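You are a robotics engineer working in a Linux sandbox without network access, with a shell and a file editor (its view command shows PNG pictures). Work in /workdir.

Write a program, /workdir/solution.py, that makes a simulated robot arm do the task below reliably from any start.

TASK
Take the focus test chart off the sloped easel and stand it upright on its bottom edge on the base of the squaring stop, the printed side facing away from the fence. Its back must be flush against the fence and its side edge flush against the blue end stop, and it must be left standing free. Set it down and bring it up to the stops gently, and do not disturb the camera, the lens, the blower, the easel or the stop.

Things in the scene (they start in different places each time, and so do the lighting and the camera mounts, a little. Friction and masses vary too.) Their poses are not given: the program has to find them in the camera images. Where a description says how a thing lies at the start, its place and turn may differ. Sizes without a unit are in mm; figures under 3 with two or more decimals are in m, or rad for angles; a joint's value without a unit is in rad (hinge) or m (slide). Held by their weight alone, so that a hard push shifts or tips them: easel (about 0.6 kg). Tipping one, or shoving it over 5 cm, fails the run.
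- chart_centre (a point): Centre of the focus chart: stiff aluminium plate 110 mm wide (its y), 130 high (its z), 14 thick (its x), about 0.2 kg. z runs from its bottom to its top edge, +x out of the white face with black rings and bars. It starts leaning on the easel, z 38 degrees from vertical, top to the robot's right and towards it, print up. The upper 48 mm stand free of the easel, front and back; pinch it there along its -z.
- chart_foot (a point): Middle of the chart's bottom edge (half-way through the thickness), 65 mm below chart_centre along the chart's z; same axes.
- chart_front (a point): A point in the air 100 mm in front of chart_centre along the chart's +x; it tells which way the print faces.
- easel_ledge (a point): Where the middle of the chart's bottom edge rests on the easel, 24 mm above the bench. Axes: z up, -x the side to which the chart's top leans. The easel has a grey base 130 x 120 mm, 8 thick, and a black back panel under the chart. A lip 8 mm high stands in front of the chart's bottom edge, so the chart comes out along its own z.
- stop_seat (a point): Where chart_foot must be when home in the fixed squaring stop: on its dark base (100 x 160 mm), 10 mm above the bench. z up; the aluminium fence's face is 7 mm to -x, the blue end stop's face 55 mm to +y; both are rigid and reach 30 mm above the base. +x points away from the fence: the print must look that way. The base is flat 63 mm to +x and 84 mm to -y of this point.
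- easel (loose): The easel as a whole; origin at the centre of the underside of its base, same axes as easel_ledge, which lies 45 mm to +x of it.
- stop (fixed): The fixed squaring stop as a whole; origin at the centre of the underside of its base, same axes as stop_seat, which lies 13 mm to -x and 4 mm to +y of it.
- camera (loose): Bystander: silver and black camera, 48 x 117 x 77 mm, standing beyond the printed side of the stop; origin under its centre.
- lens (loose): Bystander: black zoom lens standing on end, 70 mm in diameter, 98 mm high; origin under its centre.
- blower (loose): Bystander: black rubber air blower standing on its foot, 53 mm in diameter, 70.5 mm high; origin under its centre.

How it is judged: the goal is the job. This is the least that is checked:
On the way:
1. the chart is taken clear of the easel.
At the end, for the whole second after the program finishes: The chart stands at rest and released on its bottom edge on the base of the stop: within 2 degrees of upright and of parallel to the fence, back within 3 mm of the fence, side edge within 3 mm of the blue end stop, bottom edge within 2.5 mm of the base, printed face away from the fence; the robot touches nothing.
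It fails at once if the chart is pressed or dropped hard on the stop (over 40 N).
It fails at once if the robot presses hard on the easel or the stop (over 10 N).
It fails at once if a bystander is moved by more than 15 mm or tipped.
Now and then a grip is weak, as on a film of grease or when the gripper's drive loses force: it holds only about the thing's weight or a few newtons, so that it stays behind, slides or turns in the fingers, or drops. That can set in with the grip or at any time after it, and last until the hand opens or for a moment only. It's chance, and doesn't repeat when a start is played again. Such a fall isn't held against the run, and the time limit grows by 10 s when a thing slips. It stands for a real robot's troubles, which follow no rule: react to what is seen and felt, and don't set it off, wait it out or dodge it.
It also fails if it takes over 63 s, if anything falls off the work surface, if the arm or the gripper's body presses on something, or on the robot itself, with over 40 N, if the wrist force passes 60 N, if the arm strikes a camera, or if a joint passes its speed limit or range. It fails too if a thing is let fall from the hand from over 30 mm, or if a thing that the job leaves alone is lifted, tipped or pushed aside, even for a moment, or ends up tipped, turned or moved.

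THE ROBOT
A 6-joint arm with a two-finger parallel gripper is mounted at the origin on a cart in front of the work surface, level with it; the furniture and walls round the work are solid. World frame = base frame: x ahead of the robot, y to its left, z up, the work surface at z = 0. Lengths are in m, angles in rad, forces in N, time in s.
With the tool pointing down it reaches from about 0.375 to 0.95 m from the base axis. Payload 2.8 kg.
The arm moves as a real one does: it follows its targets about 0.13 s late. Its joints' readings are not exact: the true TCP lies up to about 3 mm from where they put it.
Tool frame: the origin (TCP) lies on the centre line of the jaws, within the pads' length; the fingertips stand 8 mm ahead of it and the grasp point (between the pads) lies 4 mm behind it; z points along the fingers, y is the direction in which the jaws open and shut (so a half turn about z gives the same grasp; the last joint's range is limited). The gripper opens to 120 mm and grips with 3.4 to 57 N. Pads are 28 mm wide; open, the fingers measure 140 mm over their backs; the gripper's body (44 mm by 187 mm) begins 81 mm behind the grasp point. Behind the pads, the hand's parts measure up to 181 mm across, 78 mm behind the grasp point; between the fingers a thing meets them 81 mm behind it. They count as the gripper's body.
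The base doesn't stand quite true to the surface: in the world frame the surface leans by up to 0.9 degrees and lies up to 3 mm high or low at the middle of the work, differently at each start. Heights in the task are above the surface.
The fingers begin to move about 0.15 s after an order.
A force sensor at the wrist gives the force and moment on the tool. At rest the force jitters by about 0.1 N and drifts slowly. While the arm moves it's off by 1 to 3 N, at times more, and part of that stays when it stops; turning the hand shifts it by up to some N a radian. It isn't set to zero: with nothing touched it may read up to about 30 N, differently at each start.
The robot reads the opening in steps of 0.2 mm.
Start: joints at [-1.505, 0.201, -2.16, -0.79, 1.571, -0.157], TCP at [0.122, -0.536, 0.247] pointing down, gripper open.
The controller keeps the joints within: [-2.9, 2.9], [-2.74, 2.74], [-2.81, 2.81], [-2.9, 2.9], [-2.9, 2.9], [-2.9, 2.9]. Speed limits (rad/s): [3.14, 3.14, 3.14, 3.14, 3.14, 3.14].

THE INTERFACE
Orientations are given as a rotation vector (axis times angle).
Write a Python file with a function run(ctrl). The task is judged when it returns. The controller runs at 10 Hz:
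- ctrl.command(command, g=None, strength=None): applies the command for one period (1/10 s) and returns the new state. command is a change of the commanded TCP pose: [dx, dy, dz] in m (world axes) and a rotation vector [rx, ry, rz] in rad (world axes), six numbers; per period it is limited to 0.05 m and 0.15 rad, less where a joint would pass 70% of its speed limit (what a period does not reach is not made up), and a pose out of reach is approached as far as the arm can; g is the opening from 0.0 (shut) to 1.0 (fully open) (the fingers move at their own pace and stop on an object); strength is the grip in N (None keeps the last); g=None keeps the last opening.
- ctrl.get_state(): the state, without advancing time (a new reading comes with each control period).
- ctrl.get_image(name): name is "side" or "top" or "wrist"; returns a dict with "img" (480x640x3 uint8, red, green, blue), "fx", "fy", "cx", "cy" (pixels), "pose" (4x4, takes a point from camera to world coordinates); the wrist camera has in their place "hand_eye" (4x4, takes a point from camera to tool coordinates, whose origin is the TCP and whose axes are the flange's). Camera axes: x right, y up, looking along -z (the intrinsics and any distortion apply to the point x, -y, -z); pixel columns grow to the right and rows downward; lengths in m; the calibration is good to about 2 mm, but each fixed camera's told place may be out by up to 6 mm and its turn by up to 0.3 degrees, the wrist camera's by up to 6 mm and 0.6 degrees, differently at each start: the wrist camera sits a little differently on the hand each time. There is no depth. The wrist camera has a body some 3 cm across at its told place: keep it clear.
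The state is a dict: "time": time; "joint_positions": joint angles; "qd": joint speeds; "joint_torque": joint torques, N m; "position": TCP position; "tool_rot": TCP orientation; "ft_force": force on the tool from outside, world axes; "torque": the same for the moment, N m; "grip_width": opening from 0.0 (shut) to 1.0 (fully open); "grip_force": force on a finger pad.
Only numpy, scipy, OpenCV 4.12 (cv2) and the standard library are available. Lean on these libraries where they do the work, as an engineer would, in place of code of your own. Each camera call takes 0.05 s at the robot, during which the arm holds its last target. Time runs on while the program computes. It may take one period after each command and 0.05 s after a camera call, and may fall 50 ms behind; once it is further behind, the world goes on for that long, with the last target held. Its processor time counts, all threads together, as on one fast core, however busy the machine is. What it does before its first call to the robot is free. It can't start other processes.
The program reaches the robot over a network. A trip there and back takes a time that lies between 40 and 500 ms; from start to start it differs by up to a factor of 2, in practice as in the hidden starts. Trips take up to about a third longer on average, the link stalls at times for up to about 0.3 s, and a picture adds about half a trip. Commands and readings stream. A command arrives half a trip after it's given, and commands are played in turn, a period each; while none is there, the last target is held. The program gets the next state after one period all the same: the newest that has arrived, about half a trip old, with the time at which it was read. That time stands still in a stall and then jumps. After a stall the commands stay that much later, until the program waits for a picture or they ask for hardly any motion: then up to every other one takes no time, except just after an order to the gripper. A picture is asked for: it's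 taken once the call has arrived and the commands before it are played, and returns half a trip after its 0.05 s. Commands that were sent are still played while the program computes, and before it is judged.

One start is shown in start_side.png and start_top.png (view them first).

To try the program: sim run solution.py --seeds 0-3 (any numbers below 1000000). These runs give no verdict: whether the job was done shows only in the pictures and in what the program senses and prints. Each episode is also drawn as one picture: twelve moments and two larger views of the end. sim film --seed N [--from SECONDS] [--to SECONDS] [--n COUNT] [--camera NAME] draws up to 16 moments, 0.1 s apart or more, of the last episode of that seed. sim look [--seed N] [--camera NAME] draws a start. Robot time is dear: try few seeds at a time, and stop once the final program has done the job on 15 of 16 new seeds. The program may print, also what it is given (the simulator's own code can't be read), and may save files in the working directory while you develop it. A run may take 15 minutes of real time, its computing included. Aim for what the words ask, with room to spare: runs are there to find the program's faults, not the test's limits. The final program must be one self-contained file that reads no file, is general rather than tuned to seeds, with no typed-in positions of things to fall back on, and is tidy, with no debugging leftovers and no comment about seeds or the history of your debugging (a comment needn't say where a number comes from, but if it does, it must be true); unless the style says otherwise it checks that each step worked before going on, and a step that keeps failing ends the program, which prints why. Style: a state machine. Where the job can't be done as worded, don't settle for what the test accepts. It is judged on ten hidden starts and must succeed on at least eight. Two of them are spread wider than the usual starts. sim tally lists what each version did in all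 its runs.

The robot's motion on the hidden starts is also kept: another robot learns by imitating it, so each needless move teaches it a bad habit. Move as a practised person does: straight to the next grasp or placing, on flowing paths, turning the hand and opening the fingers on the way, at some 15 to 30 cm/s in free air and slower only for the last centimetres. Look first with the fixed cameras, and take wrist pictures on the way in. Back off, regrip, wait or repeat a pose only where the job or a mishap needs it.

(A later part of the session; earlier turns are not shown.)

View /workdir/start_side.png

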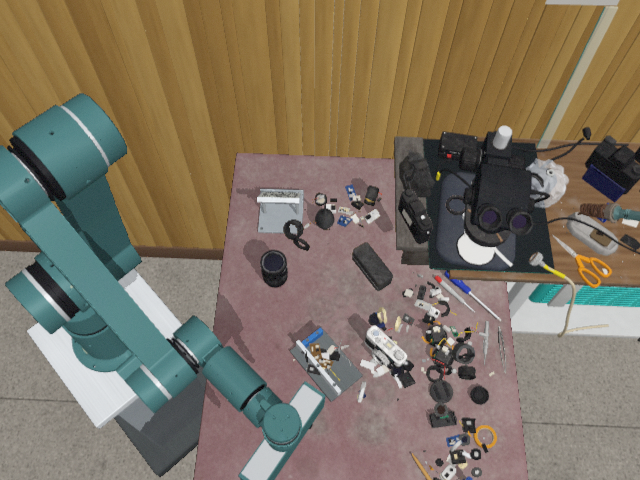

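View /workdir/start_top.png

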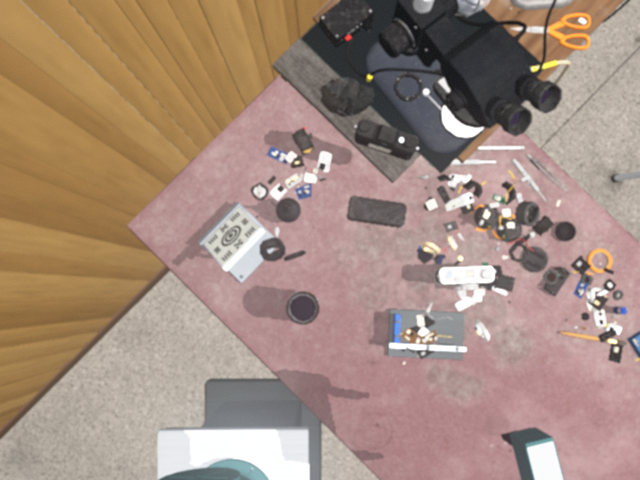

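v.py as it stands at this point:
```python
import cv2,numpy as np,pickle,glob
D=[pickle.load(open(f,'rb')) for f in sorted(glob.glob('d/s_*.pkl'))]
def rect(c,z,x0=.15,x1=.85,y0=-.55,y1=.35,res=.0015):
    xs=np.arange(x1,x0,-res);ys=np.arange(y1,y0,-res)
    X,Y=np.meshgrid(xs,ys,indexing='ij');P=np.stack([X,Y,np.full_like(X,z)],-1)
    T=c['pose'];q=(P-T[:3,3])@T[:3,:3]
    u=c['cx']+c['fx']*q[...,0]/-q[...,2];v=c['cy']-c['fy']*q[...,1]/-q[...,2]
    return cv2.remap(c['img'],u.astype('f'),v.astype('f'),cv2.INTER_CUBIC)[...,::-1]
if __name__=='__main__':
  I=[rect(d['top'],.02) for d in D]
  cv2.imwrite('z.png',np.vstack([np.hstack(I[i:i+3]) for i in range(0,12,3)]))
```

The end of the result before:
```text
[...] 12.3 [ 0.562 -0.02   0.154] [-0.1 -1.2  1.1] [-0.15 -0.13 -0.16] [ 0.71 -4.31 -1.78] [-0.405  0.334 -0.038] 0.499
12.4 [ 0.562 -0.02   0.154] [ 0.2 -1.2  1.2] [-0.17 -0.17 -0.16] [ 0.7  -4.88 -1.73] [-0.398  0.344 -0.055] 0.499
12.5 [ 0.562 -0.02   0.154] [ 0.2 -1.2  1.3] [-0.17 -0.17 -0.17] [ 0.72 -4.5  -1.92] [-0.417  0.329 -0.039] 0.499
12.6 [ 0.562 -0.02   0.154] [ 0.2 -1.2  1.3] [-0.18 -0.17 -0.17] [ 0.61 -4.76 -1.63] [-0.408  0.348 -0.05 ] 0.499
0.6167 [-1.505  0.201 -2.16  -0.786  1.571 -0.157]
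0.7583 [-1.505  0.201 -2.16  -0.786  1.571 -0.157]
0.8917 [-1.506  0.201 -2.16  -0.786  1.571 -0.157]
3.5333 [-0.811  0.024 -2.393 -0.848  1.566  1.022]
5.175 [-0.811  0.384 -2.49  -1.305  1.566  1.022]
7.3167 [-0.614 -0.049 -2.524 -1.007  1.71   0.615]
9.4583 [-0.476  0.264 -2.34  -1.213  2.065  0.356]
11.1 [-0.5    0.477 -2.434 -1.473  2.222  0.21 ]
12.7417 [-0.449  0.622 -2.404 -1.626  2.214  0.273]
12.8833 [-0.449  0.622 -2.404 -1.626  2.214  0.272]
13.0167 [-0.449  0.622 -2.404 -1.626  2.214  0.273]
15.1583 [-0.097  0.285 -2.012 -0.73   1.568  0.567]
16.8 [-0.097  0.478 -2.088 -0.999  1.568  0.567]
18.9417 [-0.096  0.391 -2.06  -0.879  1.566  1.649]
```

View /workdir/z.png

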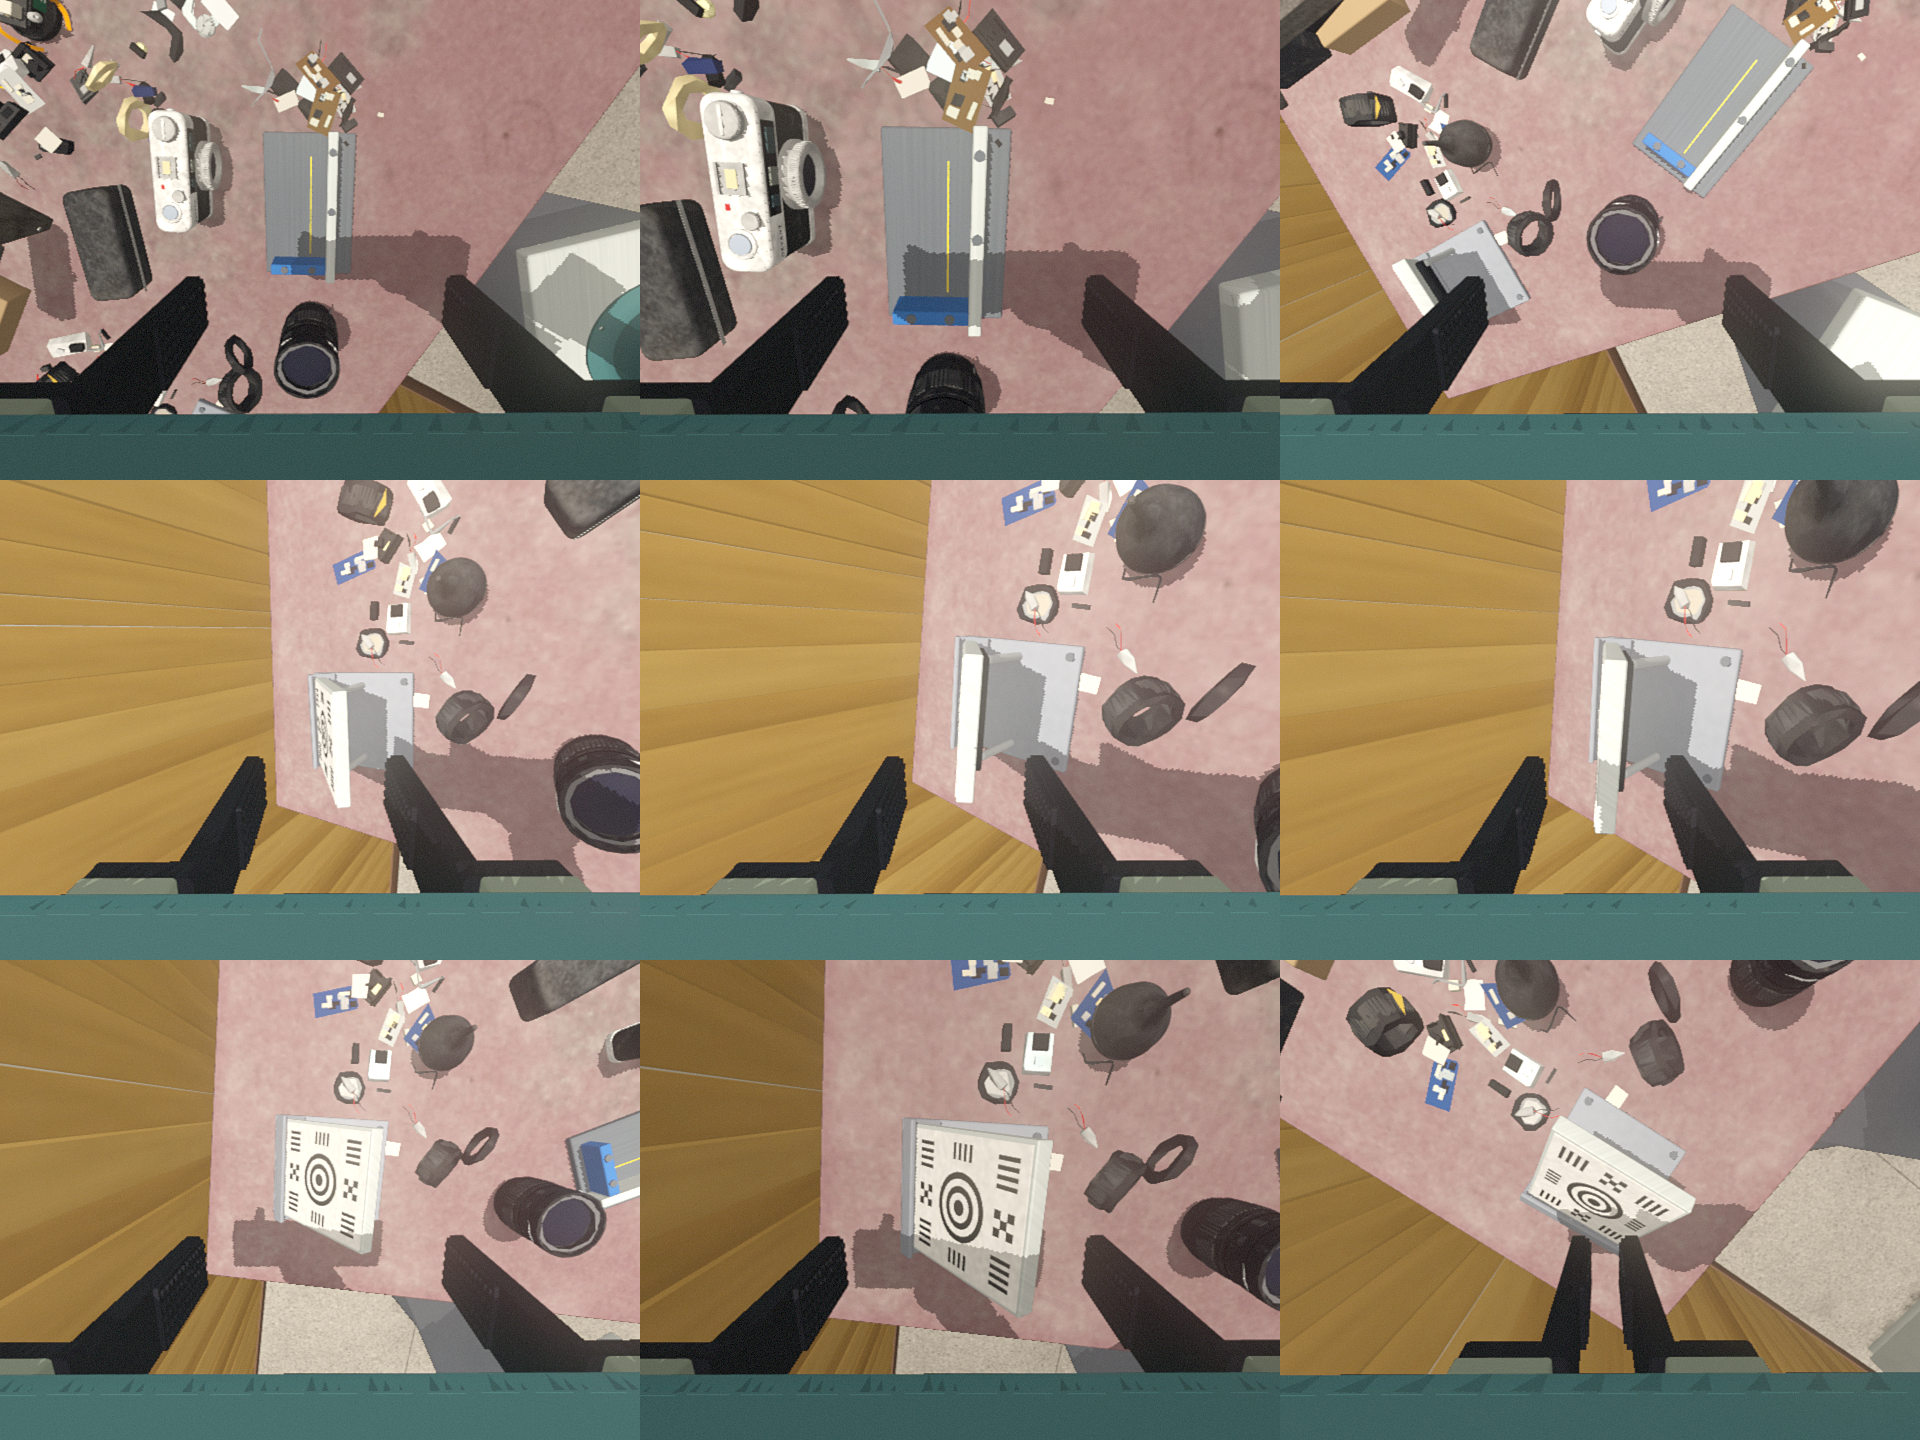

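```bash
cd /workdir; cat > a1.py <<'E'
import pickle,cv2,numpy as np
log,pics=pickle.load(open('d/ex1.pkl','rb'))
W=[p for p in pics if p['name']=='wrist']
def c(i,x0,y0,w,h,k): return cv2.resize(W[i]['img'][y0:y0+h,x0:x0+w,::-1],None,fx=k,fy=k,interpolation=cv2.INTER_CUBIC)
cv2.imwrite('z.png',np.hstack([c(8,250,140,180,230,5),c(2,220,115,180,230,5)]))
g=lambda a:(255*(a/255.)**.5).astype('u1')
cv2.imwrite('z2.png',np.vstack([np.hstack([c(6,280,140,180,230,4),c(4,280,150,180,230,4)]),g(c(5,140,250,360,180,4))]))
E
python3 a1.py
cat > kin.py <<'E'
import pickle,numpy as np
from scipy.spatial.transform import Rotation as R
from scipy.optimize import least_squares
log,pics=pickle.load(open('d/ex1.pkl','rb'))
Q=np.array([s['joint_positions'] for _,_,s in log]);P=np.array([s['position'] for _,_,s in log]);RR=R.from_rotvec([s['tool_rot'] for _,_,s in log])
def fk(q,x):
    d1,a2,a3,d4,d5,d6=x[:6]
    r=R.from_euler('z',q[:,0]);p=np.zeros((len(q),3))+[0,0,d1]
    r=r*R.from_euler('y',q[:,1]);p=p+r.apply([0,0,a2])
    r=r*R.from_euler('y',-q[:,2]);p=p+r.apply([0,0,a3])
    r=r*R.from_euler('y',q[:,3]);p=p+r.apply([0,d4,d5])
    r=r*R.from_euler('z',x[6]*q[:,4]);p=p+r.apply([0,d6,0])
    return p,r*R.from_euler('y',x[7]*q[:,5])
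for s5 in(1,-1):
 for s6 in (1,-1):
  o=least_squares(lambda x:(fk(Q,np.r_[x,s5,s6])[0]-P).ravel(),[.1,.4,.4,.1,.1,.2]);rel=(fk(Q,np.r_[o.x,s5,s6])[1].inv()*RR)
  print(s5,s6,o.x.round(4),np.abs(o.fun).max(),(rel*rel[0].inv()).magnitude().max(),rel[0].as_matrix().round(3))
E
python3 kin.py
```

View /workdir/z.png

View /workdir/z2.png

```text
1 1 [ 0.3299  0.4193  0.369   0.0862  0.2    -0.2321] 9.312665569249923e-11 3.085517182939777 [[ 0.31  -0.951 -0.   ]
 [-0.     0.    -1.   ]
 [ 0.951  0.31  -0.   ]]
1 -1 [ 0.3299  0.4193  0.369   0.0862  0.2    -0.2321] 9.312665569249923e-11 1.4676375744040777e-15 [[ 0. -1. -0.]
 [ 0.  0. -1.]
 [ 1.  0.  0.]]
-1 1 [-0.1232  0.3316  0.2239  0.0925  0.3229 -0.1971] 0.04503629406309839 1.302423427171048 [[ 0.  1.  0.]
 [ 0. -0.  1.]
 [ 1.  0. -0.]]
-1 -1 [-0.1232  0.3316  0.2239  0.0925  0.3229 -0.1971] 0.04503629406309839 3.085517291938292 [[-0.31   0.951  0.   ]
 [ 0.    -0.     1.   ]
 [ 0.951  0.31   0.   ]]
```

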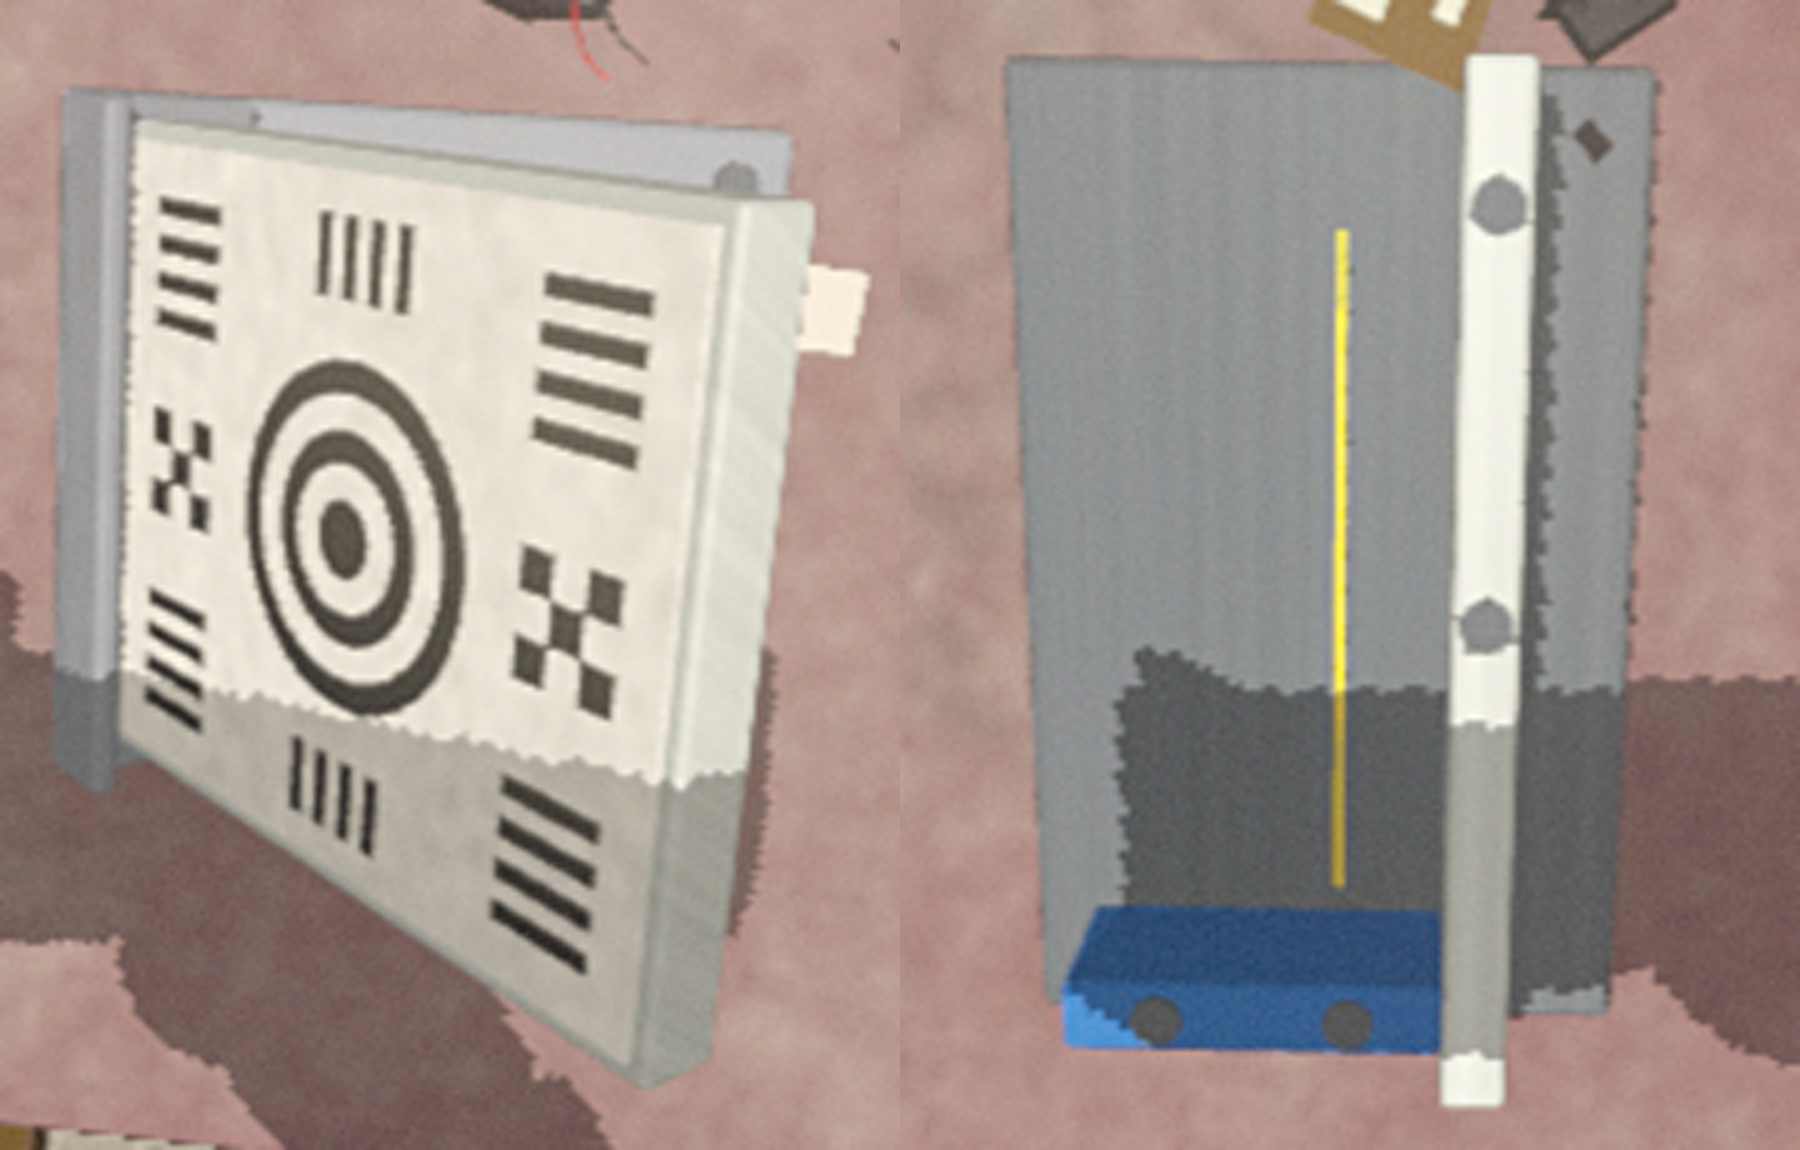

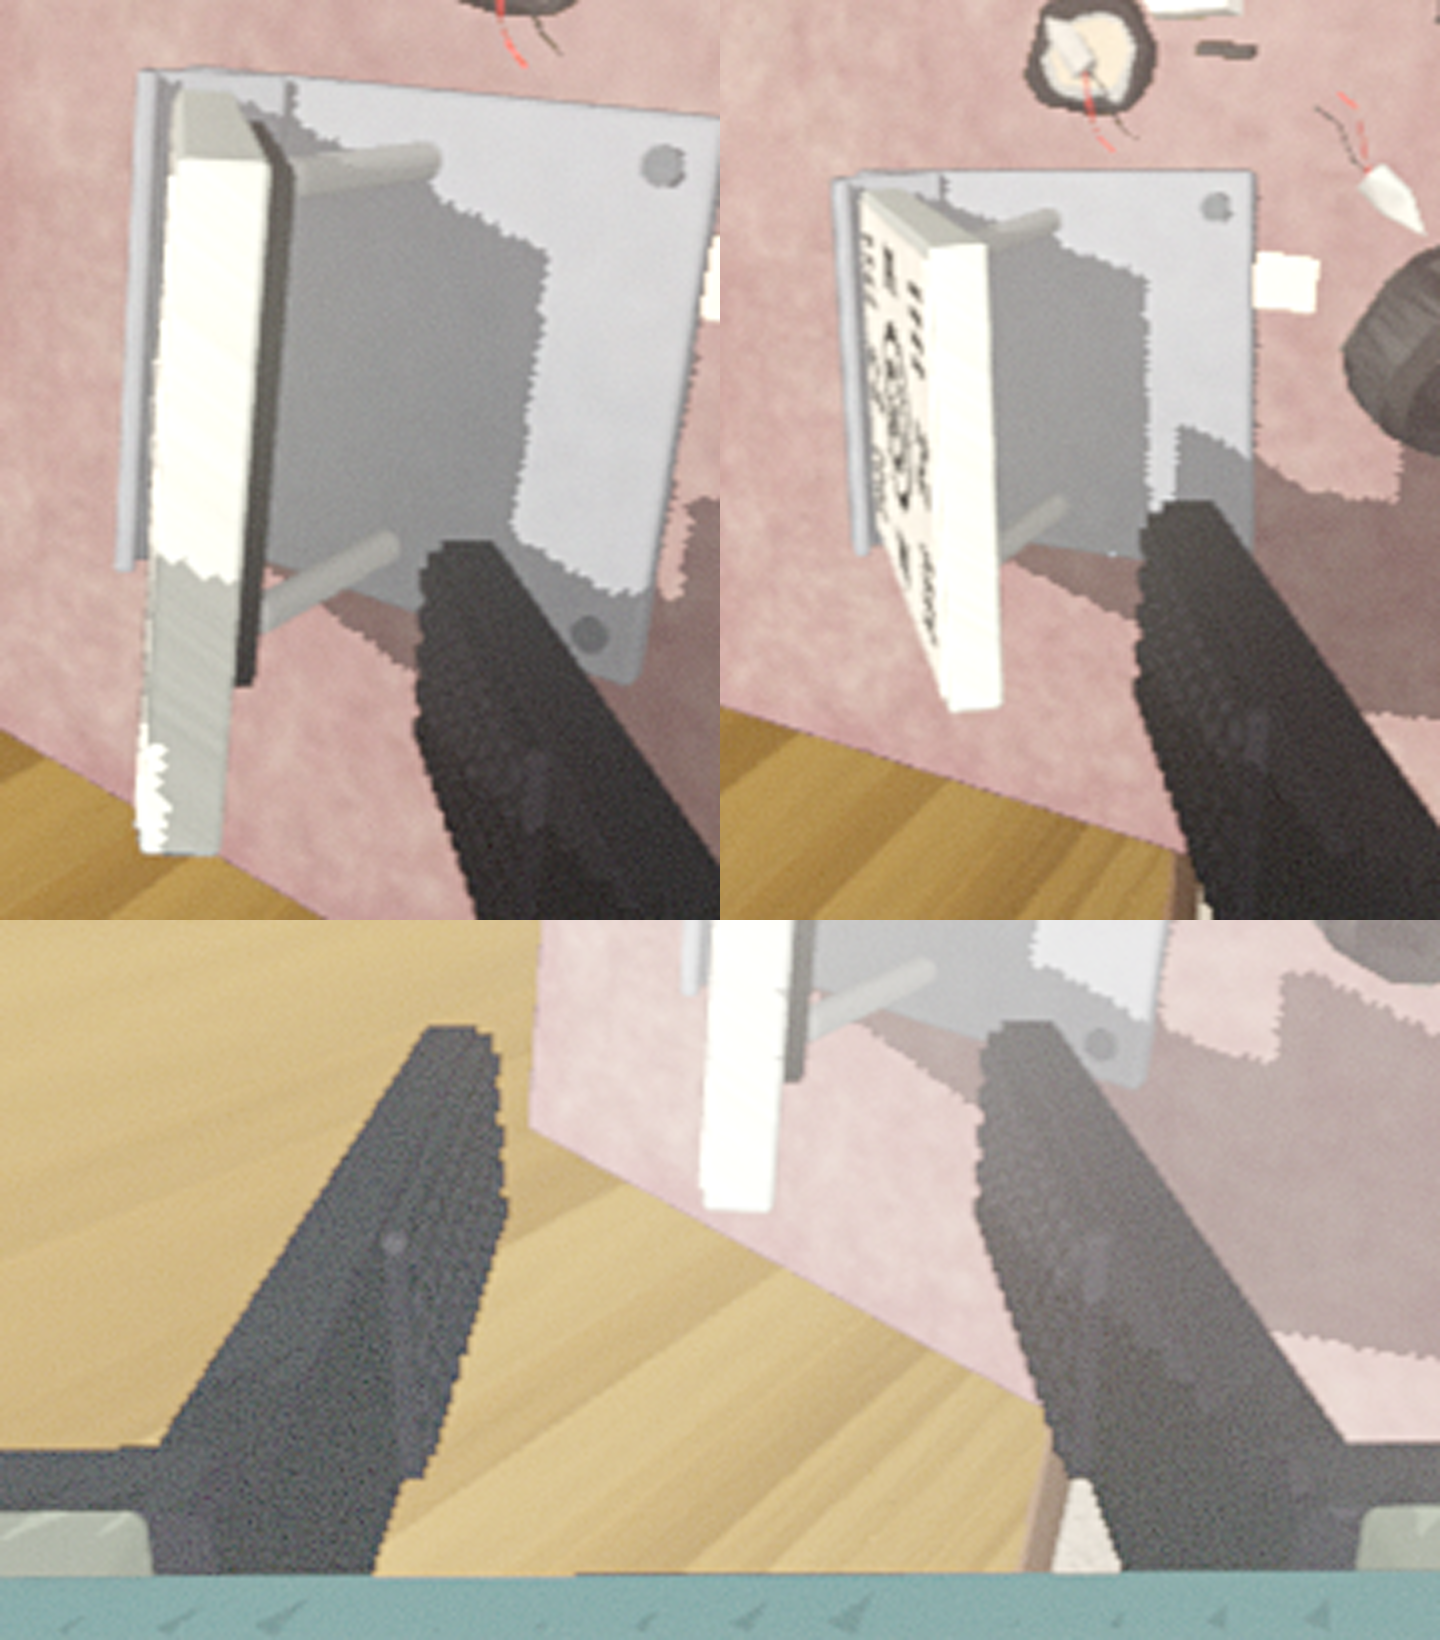

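```bash
cd /workdir; cat > a2.py <<'E'
import pickle,cv2,numpy as np
from scipy.spatial.transform import Rotation as R
np.set_printoptions(precision=4,suppress=True,linewidth=200)
log,pics=pickle.load(open('d/ex1.pkl','rb'))
W=[p for p in pics if p['name']=='wrist']
c=W[8];K=np.array([[c['fx'],0,c['cx']],[0,c['fy'],c['cy']],[0,0,1]])
def pnp(X,uv):
    ok,r,t=cv2.solvePnP(np.array(X,float),np.array(uv,float),K,None,flags=cv2.SOLVEPNP_SQPNP);r,t=cv2.solvePnPRefineLM(np.array(X,float),np.array(uv,float),K,None,r,t)
    print('res',(cv2.projectPoints(np.array(X,float),r,t,K,None)[0][:,0]-uv).round(2).tolist());return r,t
uv=(np.array([(135,120),(738,203),(642,1087),(119,742),(812,203),(709,1052)])+.5)/5-.5+[250,140]
r,t=pnp([(7,-55,-65),(7,-55,65),(7,55,65),(7,55,-65),(-7,-55,65),(-7,55,65)],uv)
Y,Z=np.meshgrid(np.arange(-60,60,1/8),np.arange(70,-70,-1/8));m=cv2.projectPoints(np.stack([0*Y+7,Y,Z],-1).reshape(-1,3),r,t,K,None)[0].reshape(*Y.shape,2).astype('f')
o=cv2.remap(c['img'][...,::-1],m,None,cv2.INTER_CUBIC).copy()
for k in range(-70,71,10):
    cv2.line(o,((k+60)*8,0),((k+60)*8,2000),(0,0,255) if k==0 else (255,160,0),1);cv2.line(o,(0,(70-k)*8),(2000,(70-k)*8),(0,0,255) if k==0 else (255,160,0),1)
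cv2.imwrite('z.png',o)
# stop
uv=(np.array([(1006,58),(1657,69),(1610,1013),(1046,1001)])+.5-[900,0])/5-.5+[220,115]
r,t=pnp([(63,-84,0),(-37,-84,0),(-37,76,0),(63,76,0)],uv)
Rm=cv2.Rodrigues(r)[0];C=-Rm.T@t.ravel();print('cam in stop',C)
def bp(p,z):
    u=(np.array(p)+.5-[900,0])/5-.5+[220,115];d=Rm.T@np.linalg.inv(K)@np.r_[u,1];return (C+d*(z-C[2])/d[2]).round(1)
for n,p,z in [('f',(1467,56),30),('f',(1539,56),30),('f',(1441,1106),30),('f',(1504,1106),30),('b',(1068,982),30),('b',(1064,1047),30),('b',(1440,987),30),('b',(1440,1053),30),('bb',(1098,907),0),('bb',(1440,912),0),('y',(1337,230),0),('y',(1350,230),0),('y',(1333,887),0),('y',(1345,887),0),('scr',(1499,205),31),('scr',(1486,626),31),('scr',(1156,1021),31),('scr',(1347,1024),31)]: print(n,bp(p,z))
print(W[0]['hand_eye'])
E
python3 a2.py; python3 -c "
from v import *
I=[d['wrist']['img'][250:440,:,::-1] for d in D]
cv2.imwrite('z2.png',(255*(np.vstack([np.hstack(I[i:i+3]) for i in range(0,12,3)])/255)**.6).astype('u1'))"
```

View /workdir/z.png

View /workdir/z2.png

```text
res [[-0.3, 0.89], [-0.47, -0.03], [-0.75, -0.11], [-0.11, -0.8], [0.81, -0.13], [0.73, 0.16]]
res [[0.03, -0.04], [0.01, -0.09], [-0.24, 0.04], [0.2, 0.1]]
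cam in stop [ -3.1452 -70.8336 277.1523]
f [ -7.3 -83.8  30. ]
f [-17.2 -84.   30. ]
f [-7.1 77.2 30. ]
f [-17.2  77.   30. ]
b [52.4 56.6 30. ]
b [53.4 68.1 30. ]
b [-6.5 56.2 30. ]
b [-6.7 67.7 30. ]
bb [53.3 57.5  0. ]
bb [-6.6 57.1  0. ]
y [ 12. -59.   0.]
y [  9.9 -59.    0. ]
y [12.1 52.8  0. ]
y [10.  52.8 -0. ]
scr [-12.2 -64.1  31. ]
scr [-12.1  -3.4  31. ]
scr [38.4 62.6 31. ]
scr [ 8.1 62.4 31. ]
[[-0.0012  0.9634  0.2681  0.0749]
 [ 1.      0.001   0.0009 -0.0053]
 [ 0.0006  0.2681 -0.9634 -0.1546]
 [ 0.      0.      0.      1.    ]]
```

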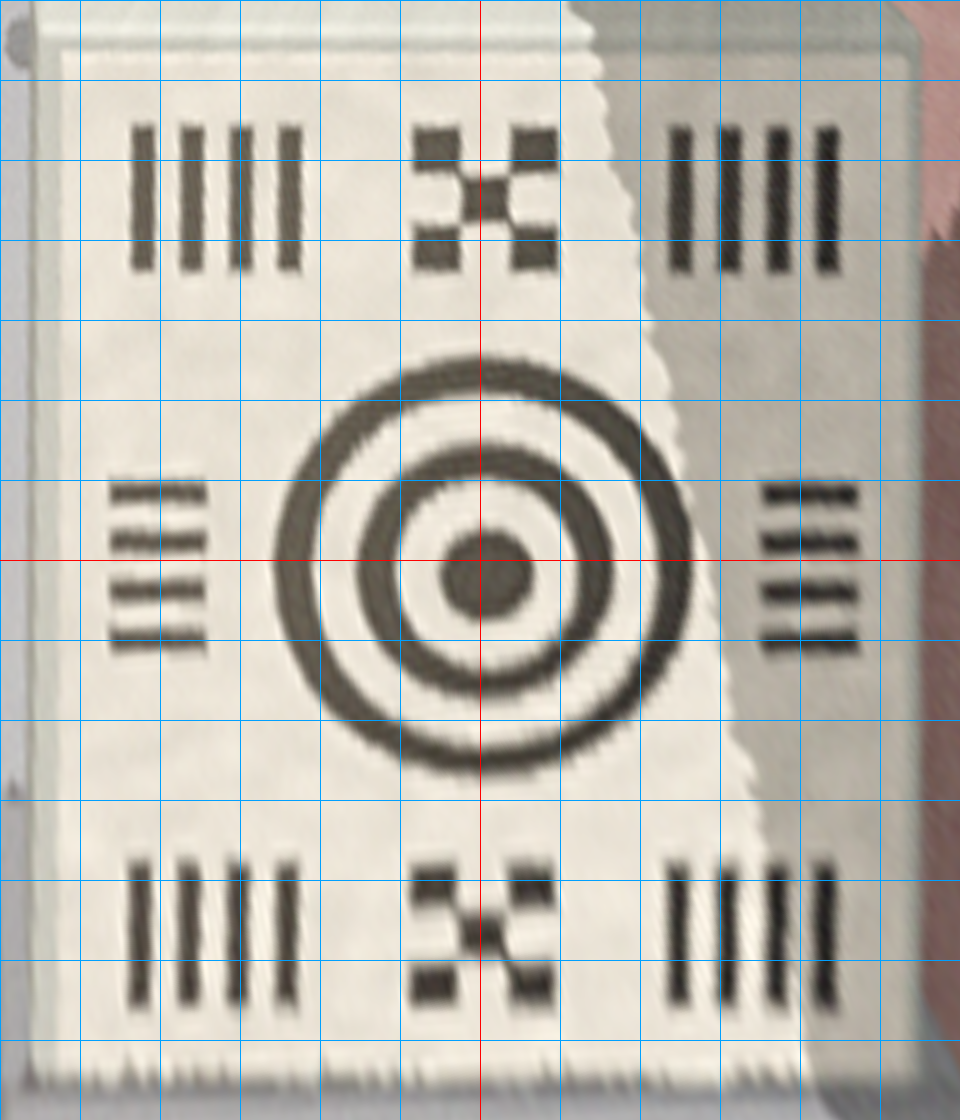

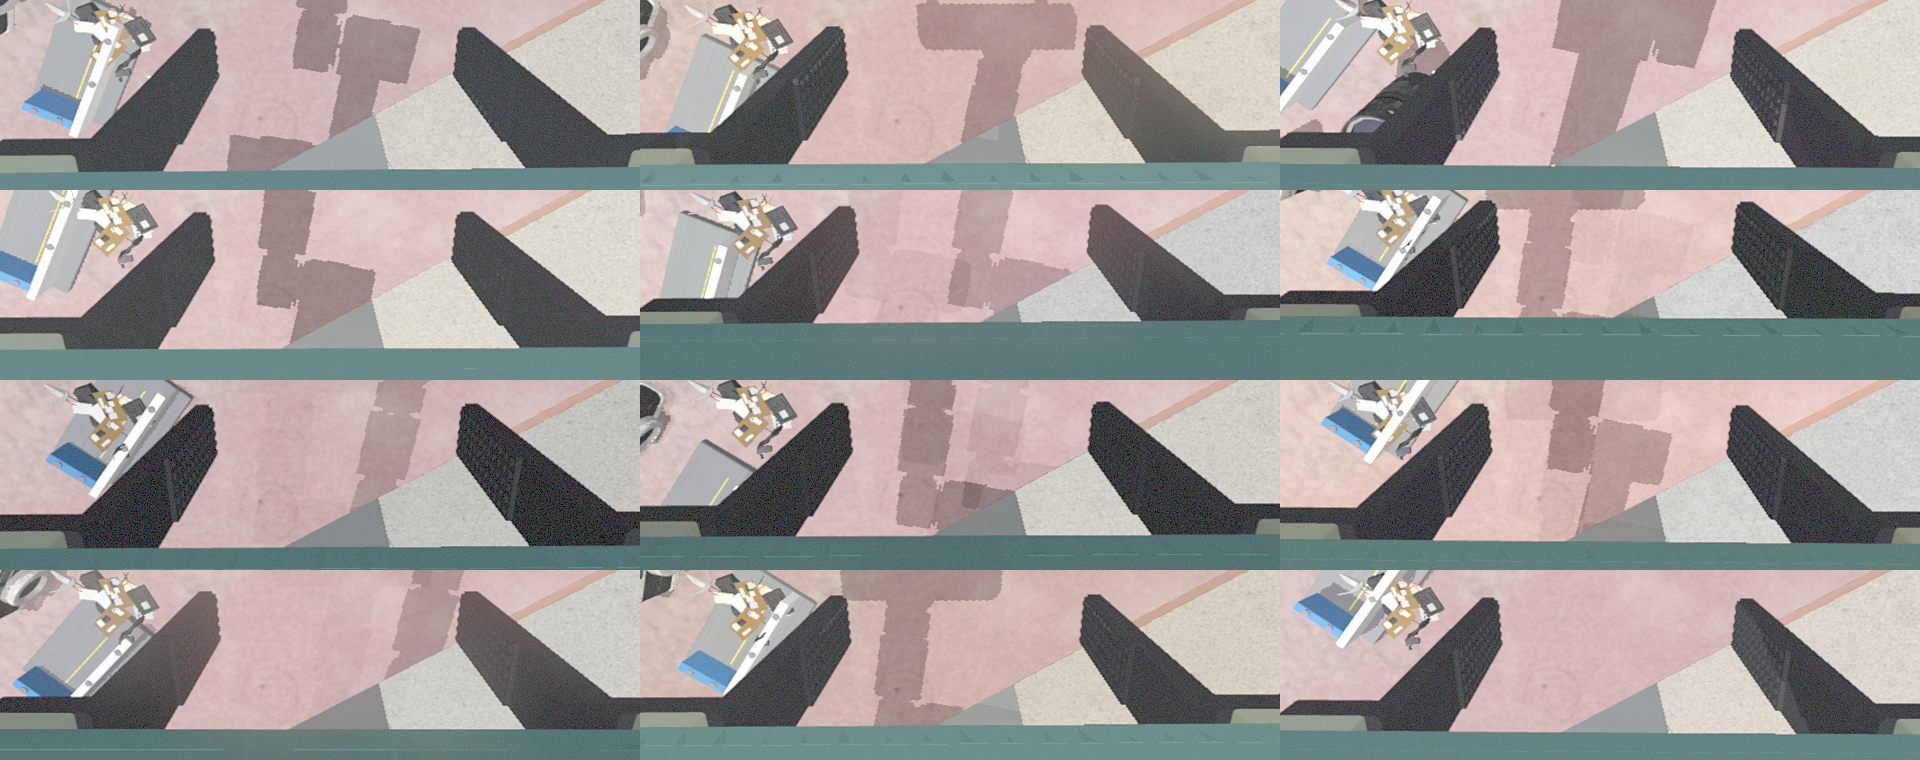

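```bash
cd /workdir; cat > kin2.py <<'E'
import pickle,numpy as np,cv2
from scipy.spatial.transform import Rotation as R
from scipy.optimize import least_squares
np.set_printoptions(precision=4,suppress=True,linewidth=200)
log,pics=pickle.load(open('d/ex1.pkl','rb'))
def fk(q):
    r=R.from_euler('z',q[0]);p=np.array([0,0,.3299])
    r=r*R.from_euler('y',q[1]);p=p+r.apply([0,0,.4193])
    r=r*R.from_euler('y',-q[2]);p=p+r.apply([0,0,.369])
    r=r*R.from_euler('y',q[3]);p=p+r.apply([0,.0862,.2])
    r=r*R.from_euler('z',q[4]);p=p+r.apply([0,-.2321,0])
    return p,r*R.from_euler('y',-q[5])*R.from_matrix([[0,-1,0],[0,0,-1],[1,0,0]])
if __name__=='__main__':
  p0,r0=fk([-1.505, 0.201, -2.16, -0.79, 1.571, -0.157]);print(p0,r0.as_rotvec(),p0-log[0][0])
  dp=p0-log[0][0];dr=r0*R.from_rotvec(log[0][1]).inv()
  for p,r,s in log[20:55]+log[100:118]:
    def f(q):
        a,b=fk(q);return np.r_[a-p-dp,(b*(dr*R.from_rotvec(r)).inv()).as_rotvec()]
    q=least_squares(f,s['joint_positions']).x
    print(round(s['time'],2),((s['joint_positions']-q)*1e3).round(1),(s['qd']*1e3).round(),s['joint_torque'].round(1))
  W=[p for p in pics if p['name']=='wrist']
  g=lambda a:(255*(a/255.)**.5).astype('u1')
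  cv2.imwrite('z.png',np.hstack([cv2.resize(g(W[i]['img'][265:425,x:x+200,::-1]),None,fx=5,fy=5,interpolation=cv2.INTER_CUBIC) for i,x in((8,430),(9,320))]))
E
python3 kin2.py
```

View /workdir/z.png

```text
[ 0.1218 -0.5365  0.2464] [-2.4544  1.9605 -0.    ] [ 0.0004 -0.0013  0.001 ]
2.49 [ -81.2   -5.     4.4    8.4    1.9 -130.1] [492.  -7. -20. -12. -27. 785.] [ 10.7 -30.7   7.4  -6.9  -0.9   1.1]
2.59 [ -69.9   -8.4    1.2    8.3    1.5 -111.9] [440.  -1.   2. -12.  -4. 699.] [ 10.1 -24.1   7.8  -7.1  -1.    0.9]
2.69 [-55.9 -11.9  -1.5   7.9   1.5 -89.9] [372.   2.  -2.  -5.  -2. 593.] [  9.4 -11.4  11.7  -6.8  -0.9   0.9]
2.79 [-39.7 -14.4  -3.6   7.7   1.4 -64.2] [292.   1.   2.  -9.  -1. 463.] [ 8.5  1.6 16.6 -6.9 -1.   0.9]
2.89 [-21.1 -14.7  -4.4   7.2   1.5 -35. ] [198.  27.   4.  -6.   4. 314.] [ 7.6  3.  20.9 -6.8 -1.1  0.8]
2.99 [ -6.8 -11.4  -4.4   6.3   0.3 -12.2] [ 92.  50.  12.  -9. -14. 156.] [ 7.5  3.3 24.2 -6.9 -0.9  0.8]
3.09 [-1.4 -6.9 -2.   5.2 -0.5 -2.9] [ 22.  37.  26. -14.  -8.  47.] [ 8.9  1.1 23.  -7.  -1.   0.8]
3.19 [-0.4 -3.9 -0.5  4.6 -1.1 -0.3] [ 3. 23.  9. -2. -4. 12.] [10.   1.  22.9 -6.9 -1.   0.8]
3.29 [-0.2 -2.2  0.2  4.2 -1.3  0.3] [ 2. 12.  6. -3. -2.  3.] [10.1  1.1 23.  -6.9 -1.   0.8]
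3.39 [ 0.  -1.3  0.7  3.9 -1.4  0.5] [ 1.  6.  3. -0. -1.  1.] [10.   1.3 23.  -6.8 -0.9  0.7]
3.63 [ 0.4 -8.7  5.2 15.9 -1.6  0.5] [  1.   3.   0. -10.  -2.  -1.] [10.2  2.9 22.7 -7.1 -0.9  0.8]
3.73 [  0.5 -28.5  16.2  44.   -1.6   0.5] [  -0.   62.   -1. -105.   -3.    1.] [10.   7.3 15.7 -7.2 -0.9  0.8]
3.83 [  0.6 -51.2  30.8  74.   -1.6   0.6] [  -5.  184.  -41. -302.   -7.    1.] [ 9.8 10.4  2.6 -7.  -1.   0.7]
3.93 [  0.6 -71.1  35.5  99.7  -1.7   0.5] [  -6.  320. -151. -420.  -10.   -0.] [ 9.8  9.6  5.3 -7.5 -0.9  0.8]
4.03 [  0.6 -86.5  36.4 116.6  -1.7   0.5] [  -5.  421. -152. -572.   -5.    0.] [ 9.8  8.8  4.7 -7.4 -1.   0.8]
4.13 [  0.6 -95.6  34.1 123.9  -1.7   0.5] [  -3.  501. -155. -646.   -4.   -0.] [ 9.8  6.5  4.3 -7.5 -1.   0.8]
4.23 [  0.6 -96.4  29.4 120.8  -1.6   0.6] [  -2.  543. -135. -672.   -1.    1.] [ 9.9  3.2  3.8 -7.4 -1.   0.8]
4.33 [  0.6 -87.4  23.8 107.   -1.6   0.5] [  -1.  537. -104. -637.    0.   -1.] [ 9.8 -0.7  3.3 -7.4 -1.   0.8]
4.43 [  0.5 -68.   18.3  83.   -1.6   0.5] [   0.  476.  -73. -544.    2.   -1.] [ 9.9 -5.6  2.6 -7.2 -1.   0.8]
4.53 [  0.5 -38.   13.6  49.3  -1.6   0.6] [   2.  355.  -42. -394.    4.    1.] [  9.9 -10.8   2.1  -7.   -0.9   0.7]
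4.63 [  0.5 -11.5  10.1  20.5  -1.6   0.5] [   4.  170.  -36. -209.    4.    0.] [  9.9 -14.7   0.8  -6.9  -0.9   0.9]
4.73 [ 0.5 -2.2  6.3  8.4 -1.6  0.6] [  4.  28. -32. -61.   3.   0.] [ 10.  -10.9   1.2  -6.9  -0.9   0.7]
4.83 [ 0.6 -1.6  4.3  4.8 -1.6  0.6] [  2.  -3. -15. -17.   1.  -0.] [10.  -7.4  0.7 -6.8 -1.   0.8]
4.93 [ 0.6 -1.6  2.9  4.2 -1.6  0.5] [  2.  -1. -11.  -1.   1.   0.] [10.  -8.   0.6 -6.9 -0.9  0.8]
5.03 [ 0.5 -1.6  2.1  4.  -1.6  0.6] [ 0.  1. -6.  1.  1. -0.] [10.  -7.8  0.6 -6.9 -1.   0.7]
5.28 [-1.8  4.   3.1  1.8 -3.3  6. ] [ 0.  0. -2.  0.  1.  0.] [10.6 -8.6  0.4 -6.8 -0.9  0.7]
5.38 [-7.8 19.8  7.4 -4.8 -8.1 21.1] [ 23.  -0. -16.   0.   2.  -1.] [ 11.3 -31.5  -0.1  -5.9  -0.6  -0.6]
5.47 [-14.5  40.7  11.1 -15.4 -15.8  35.5] [  57. -120.  -54.   -1.    1. -133.] [ 12.3 -52.    0.5  -2.4   1.   -0.9]
5.58 [-20.4  53.5  14.4 -26.1 -19.2  47.7] [  95. -245.  -68.  129.   79. -213.] [ 12.  -46.7  -0.3  -0.6   1.   -1. ]
5.67 [-25.2  62.8  14.8 -31.9 -21.8  57.5] [ 128. -321.  -81.  155.  102. -281.] [ 11.7 -45.5   1.   -0.8   1.   -0.9]
5.78 [-29.   70.4  13.7 -40.1 -24.5  65.2] [ 152. -365.  -83.  183.  112. -329.] [ 11.6 -43.6   1.3  -0.7   0.9  -0.9]
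5.88 [-32.   76.   10.8 -48.1 -26.6  70.2] [ 172. -408.  -78.  231.  128. -367.] [ 11.4 -42.6   2.   -0.7   1.   -0.9]
5.97 [-33.7  78.5   6.9 -54.8 -27.7  72.6] [ 186. -437.  -61.  270.  137. -391.] [ 11.4 -40.8   2.7  -0.7   1.   -1. ]
6.08 [-34.2  77.5   2.5 -59.1 -28.   72.3] [ 194. -448.  -42.  302.  142. -400.] [ 11.  -38.6   3.3  -0.6   1.1  -1. ]
6.17 [-33.5  73.   -1.9 -60.6 -27.2  69.5] [ 196. -438.  -18.  319.  142. -395.] [ 10.8 -36.2   3.9  -0.7   1.1  -0.9]
11.2 [-2.3 -2.2 -2.9 -3.1  2.4  1.2] [-0. -0. -1.  1. -0. -0.] [-9.6 -5.   0.2 -7.   1.7 -0.7]
11.3 [ -6.2 -11.4  -4.5   7.3   2.9  -3.6] [ -2.  36.  -2. -37. -12.   0.] [-5.1 -6.3  0.9 -7.2  1.5 -0.3]
11.4 [-11.9 -21.4  -7.   17.8   3.7 -10.4] [  -3.   94.   -2. -101.   -6.   50.] [ 7.3 -4.6  4.  -7.1  1.5  1. ]
11.5 [-17.1 -28.8 -10.4  26.    4.6 -12.3] [  51.  149.   -1. -161.    3.   73.] [12.5 -5.4  9.7 -7.1  1.1  0.8]
11.6 [-17.7 -33.1 -14.6  30.5   5.7 -13.6] [  81.  189.    8. -196.   -3.   86.] [11.1 -6.3 16.6 -7.1  0.4  0.8]
11.7 [-16.6 -34.2 -14.3  31.5   6.9 -13.8] [  86.  207.   68. -230.    2.   94.] [10.6 -7.7 15.2 -7.1 -0.3  0.7]
11.8 [-14.8 -32.5 -12.5  29.    6.2 -12.8] [  83.  214.   59. -220.  -19.   93.] [10.3 -8.9 14.6 -7.2 -0.4  0.8]
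11.9 [-12.4 -27.7 -10.9  23.9   5.2 -10.7] [  75.  199.   54. -202.  -16.   86.] [  9.9 -10.5  14.4  -7.   -0.3   0.8]
12.0 [ -9.3 -20.1  -8.8  16.    4.3  -7.4] [  62.  168.   47. -170.  -11.   73.] [  9.9 -12.1  14.1  -7.1  -0.3   0.8]
12.1 [-5.4 -9.7 -5.9  5.5  3.4 -2.8] [  44.  120.   36. -120.   -7.   52.] [  9.7 -13.7  13.9  -6.9  -0.3   0.8]
12.2 [-2.3 -0.9 -3.4 -3.3  2.7  1.1] [ 22.  57.  18. -62.  -4.  27.] [  9.6 -14.6  13.8  -6.9  -0.3   0.8]
12.3 [-1.1  2.2 -2.4 -6.9  2.4  2.7] [  5.  11.   5. -17.  -1.   7.] [  9.8 -13.4  13.8  -6.9  -0.4   0.8]
12.4 [-0.9  2.5 -2.1 -7.9  2.3  3.1] [-0. -0.  1. -4. -2.  2.] [ 10.  -12.   13.7  -6.9  -0.4   0.8]
12.5 [-0.9  2.5 -2.1 -8.   2.2  3.2] [ 0.  0. -1. -0. -1.  1.] [ 10.1 -11.8  13.8  -7.   -0.3   0.7]
12.6 [-0.9  2.5 -2.  -8.   2.1  3.2] [-0. -0. -0. -1. -1.  1.] [ 10.  -11.4  13.8  -7.   -0.3   0.8]
13.12 [ -5.6  10.4  -4.1 -17.3  11.   -0.9] [ 1.  0.  0.  0. -7. -0.] [ 11.8 -11.4  14.   -6.7  -0.3   0.8]
13.22 [-17.   32.3  -9.4 -44.   32.  -10.4] [ 40.  -2.  14.  -1. -73.  32.] [ 12.2 -44.2  14.3  -2.4  -0.4   0.8]
13.32 [-30.4  58.1 -17.4 -73.2  55.5 -21.2] [ 114. -178.   43.  257. -196.   91.] [ 14.  -60.5  15.7  -0.9  -0.3   0.8]
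```

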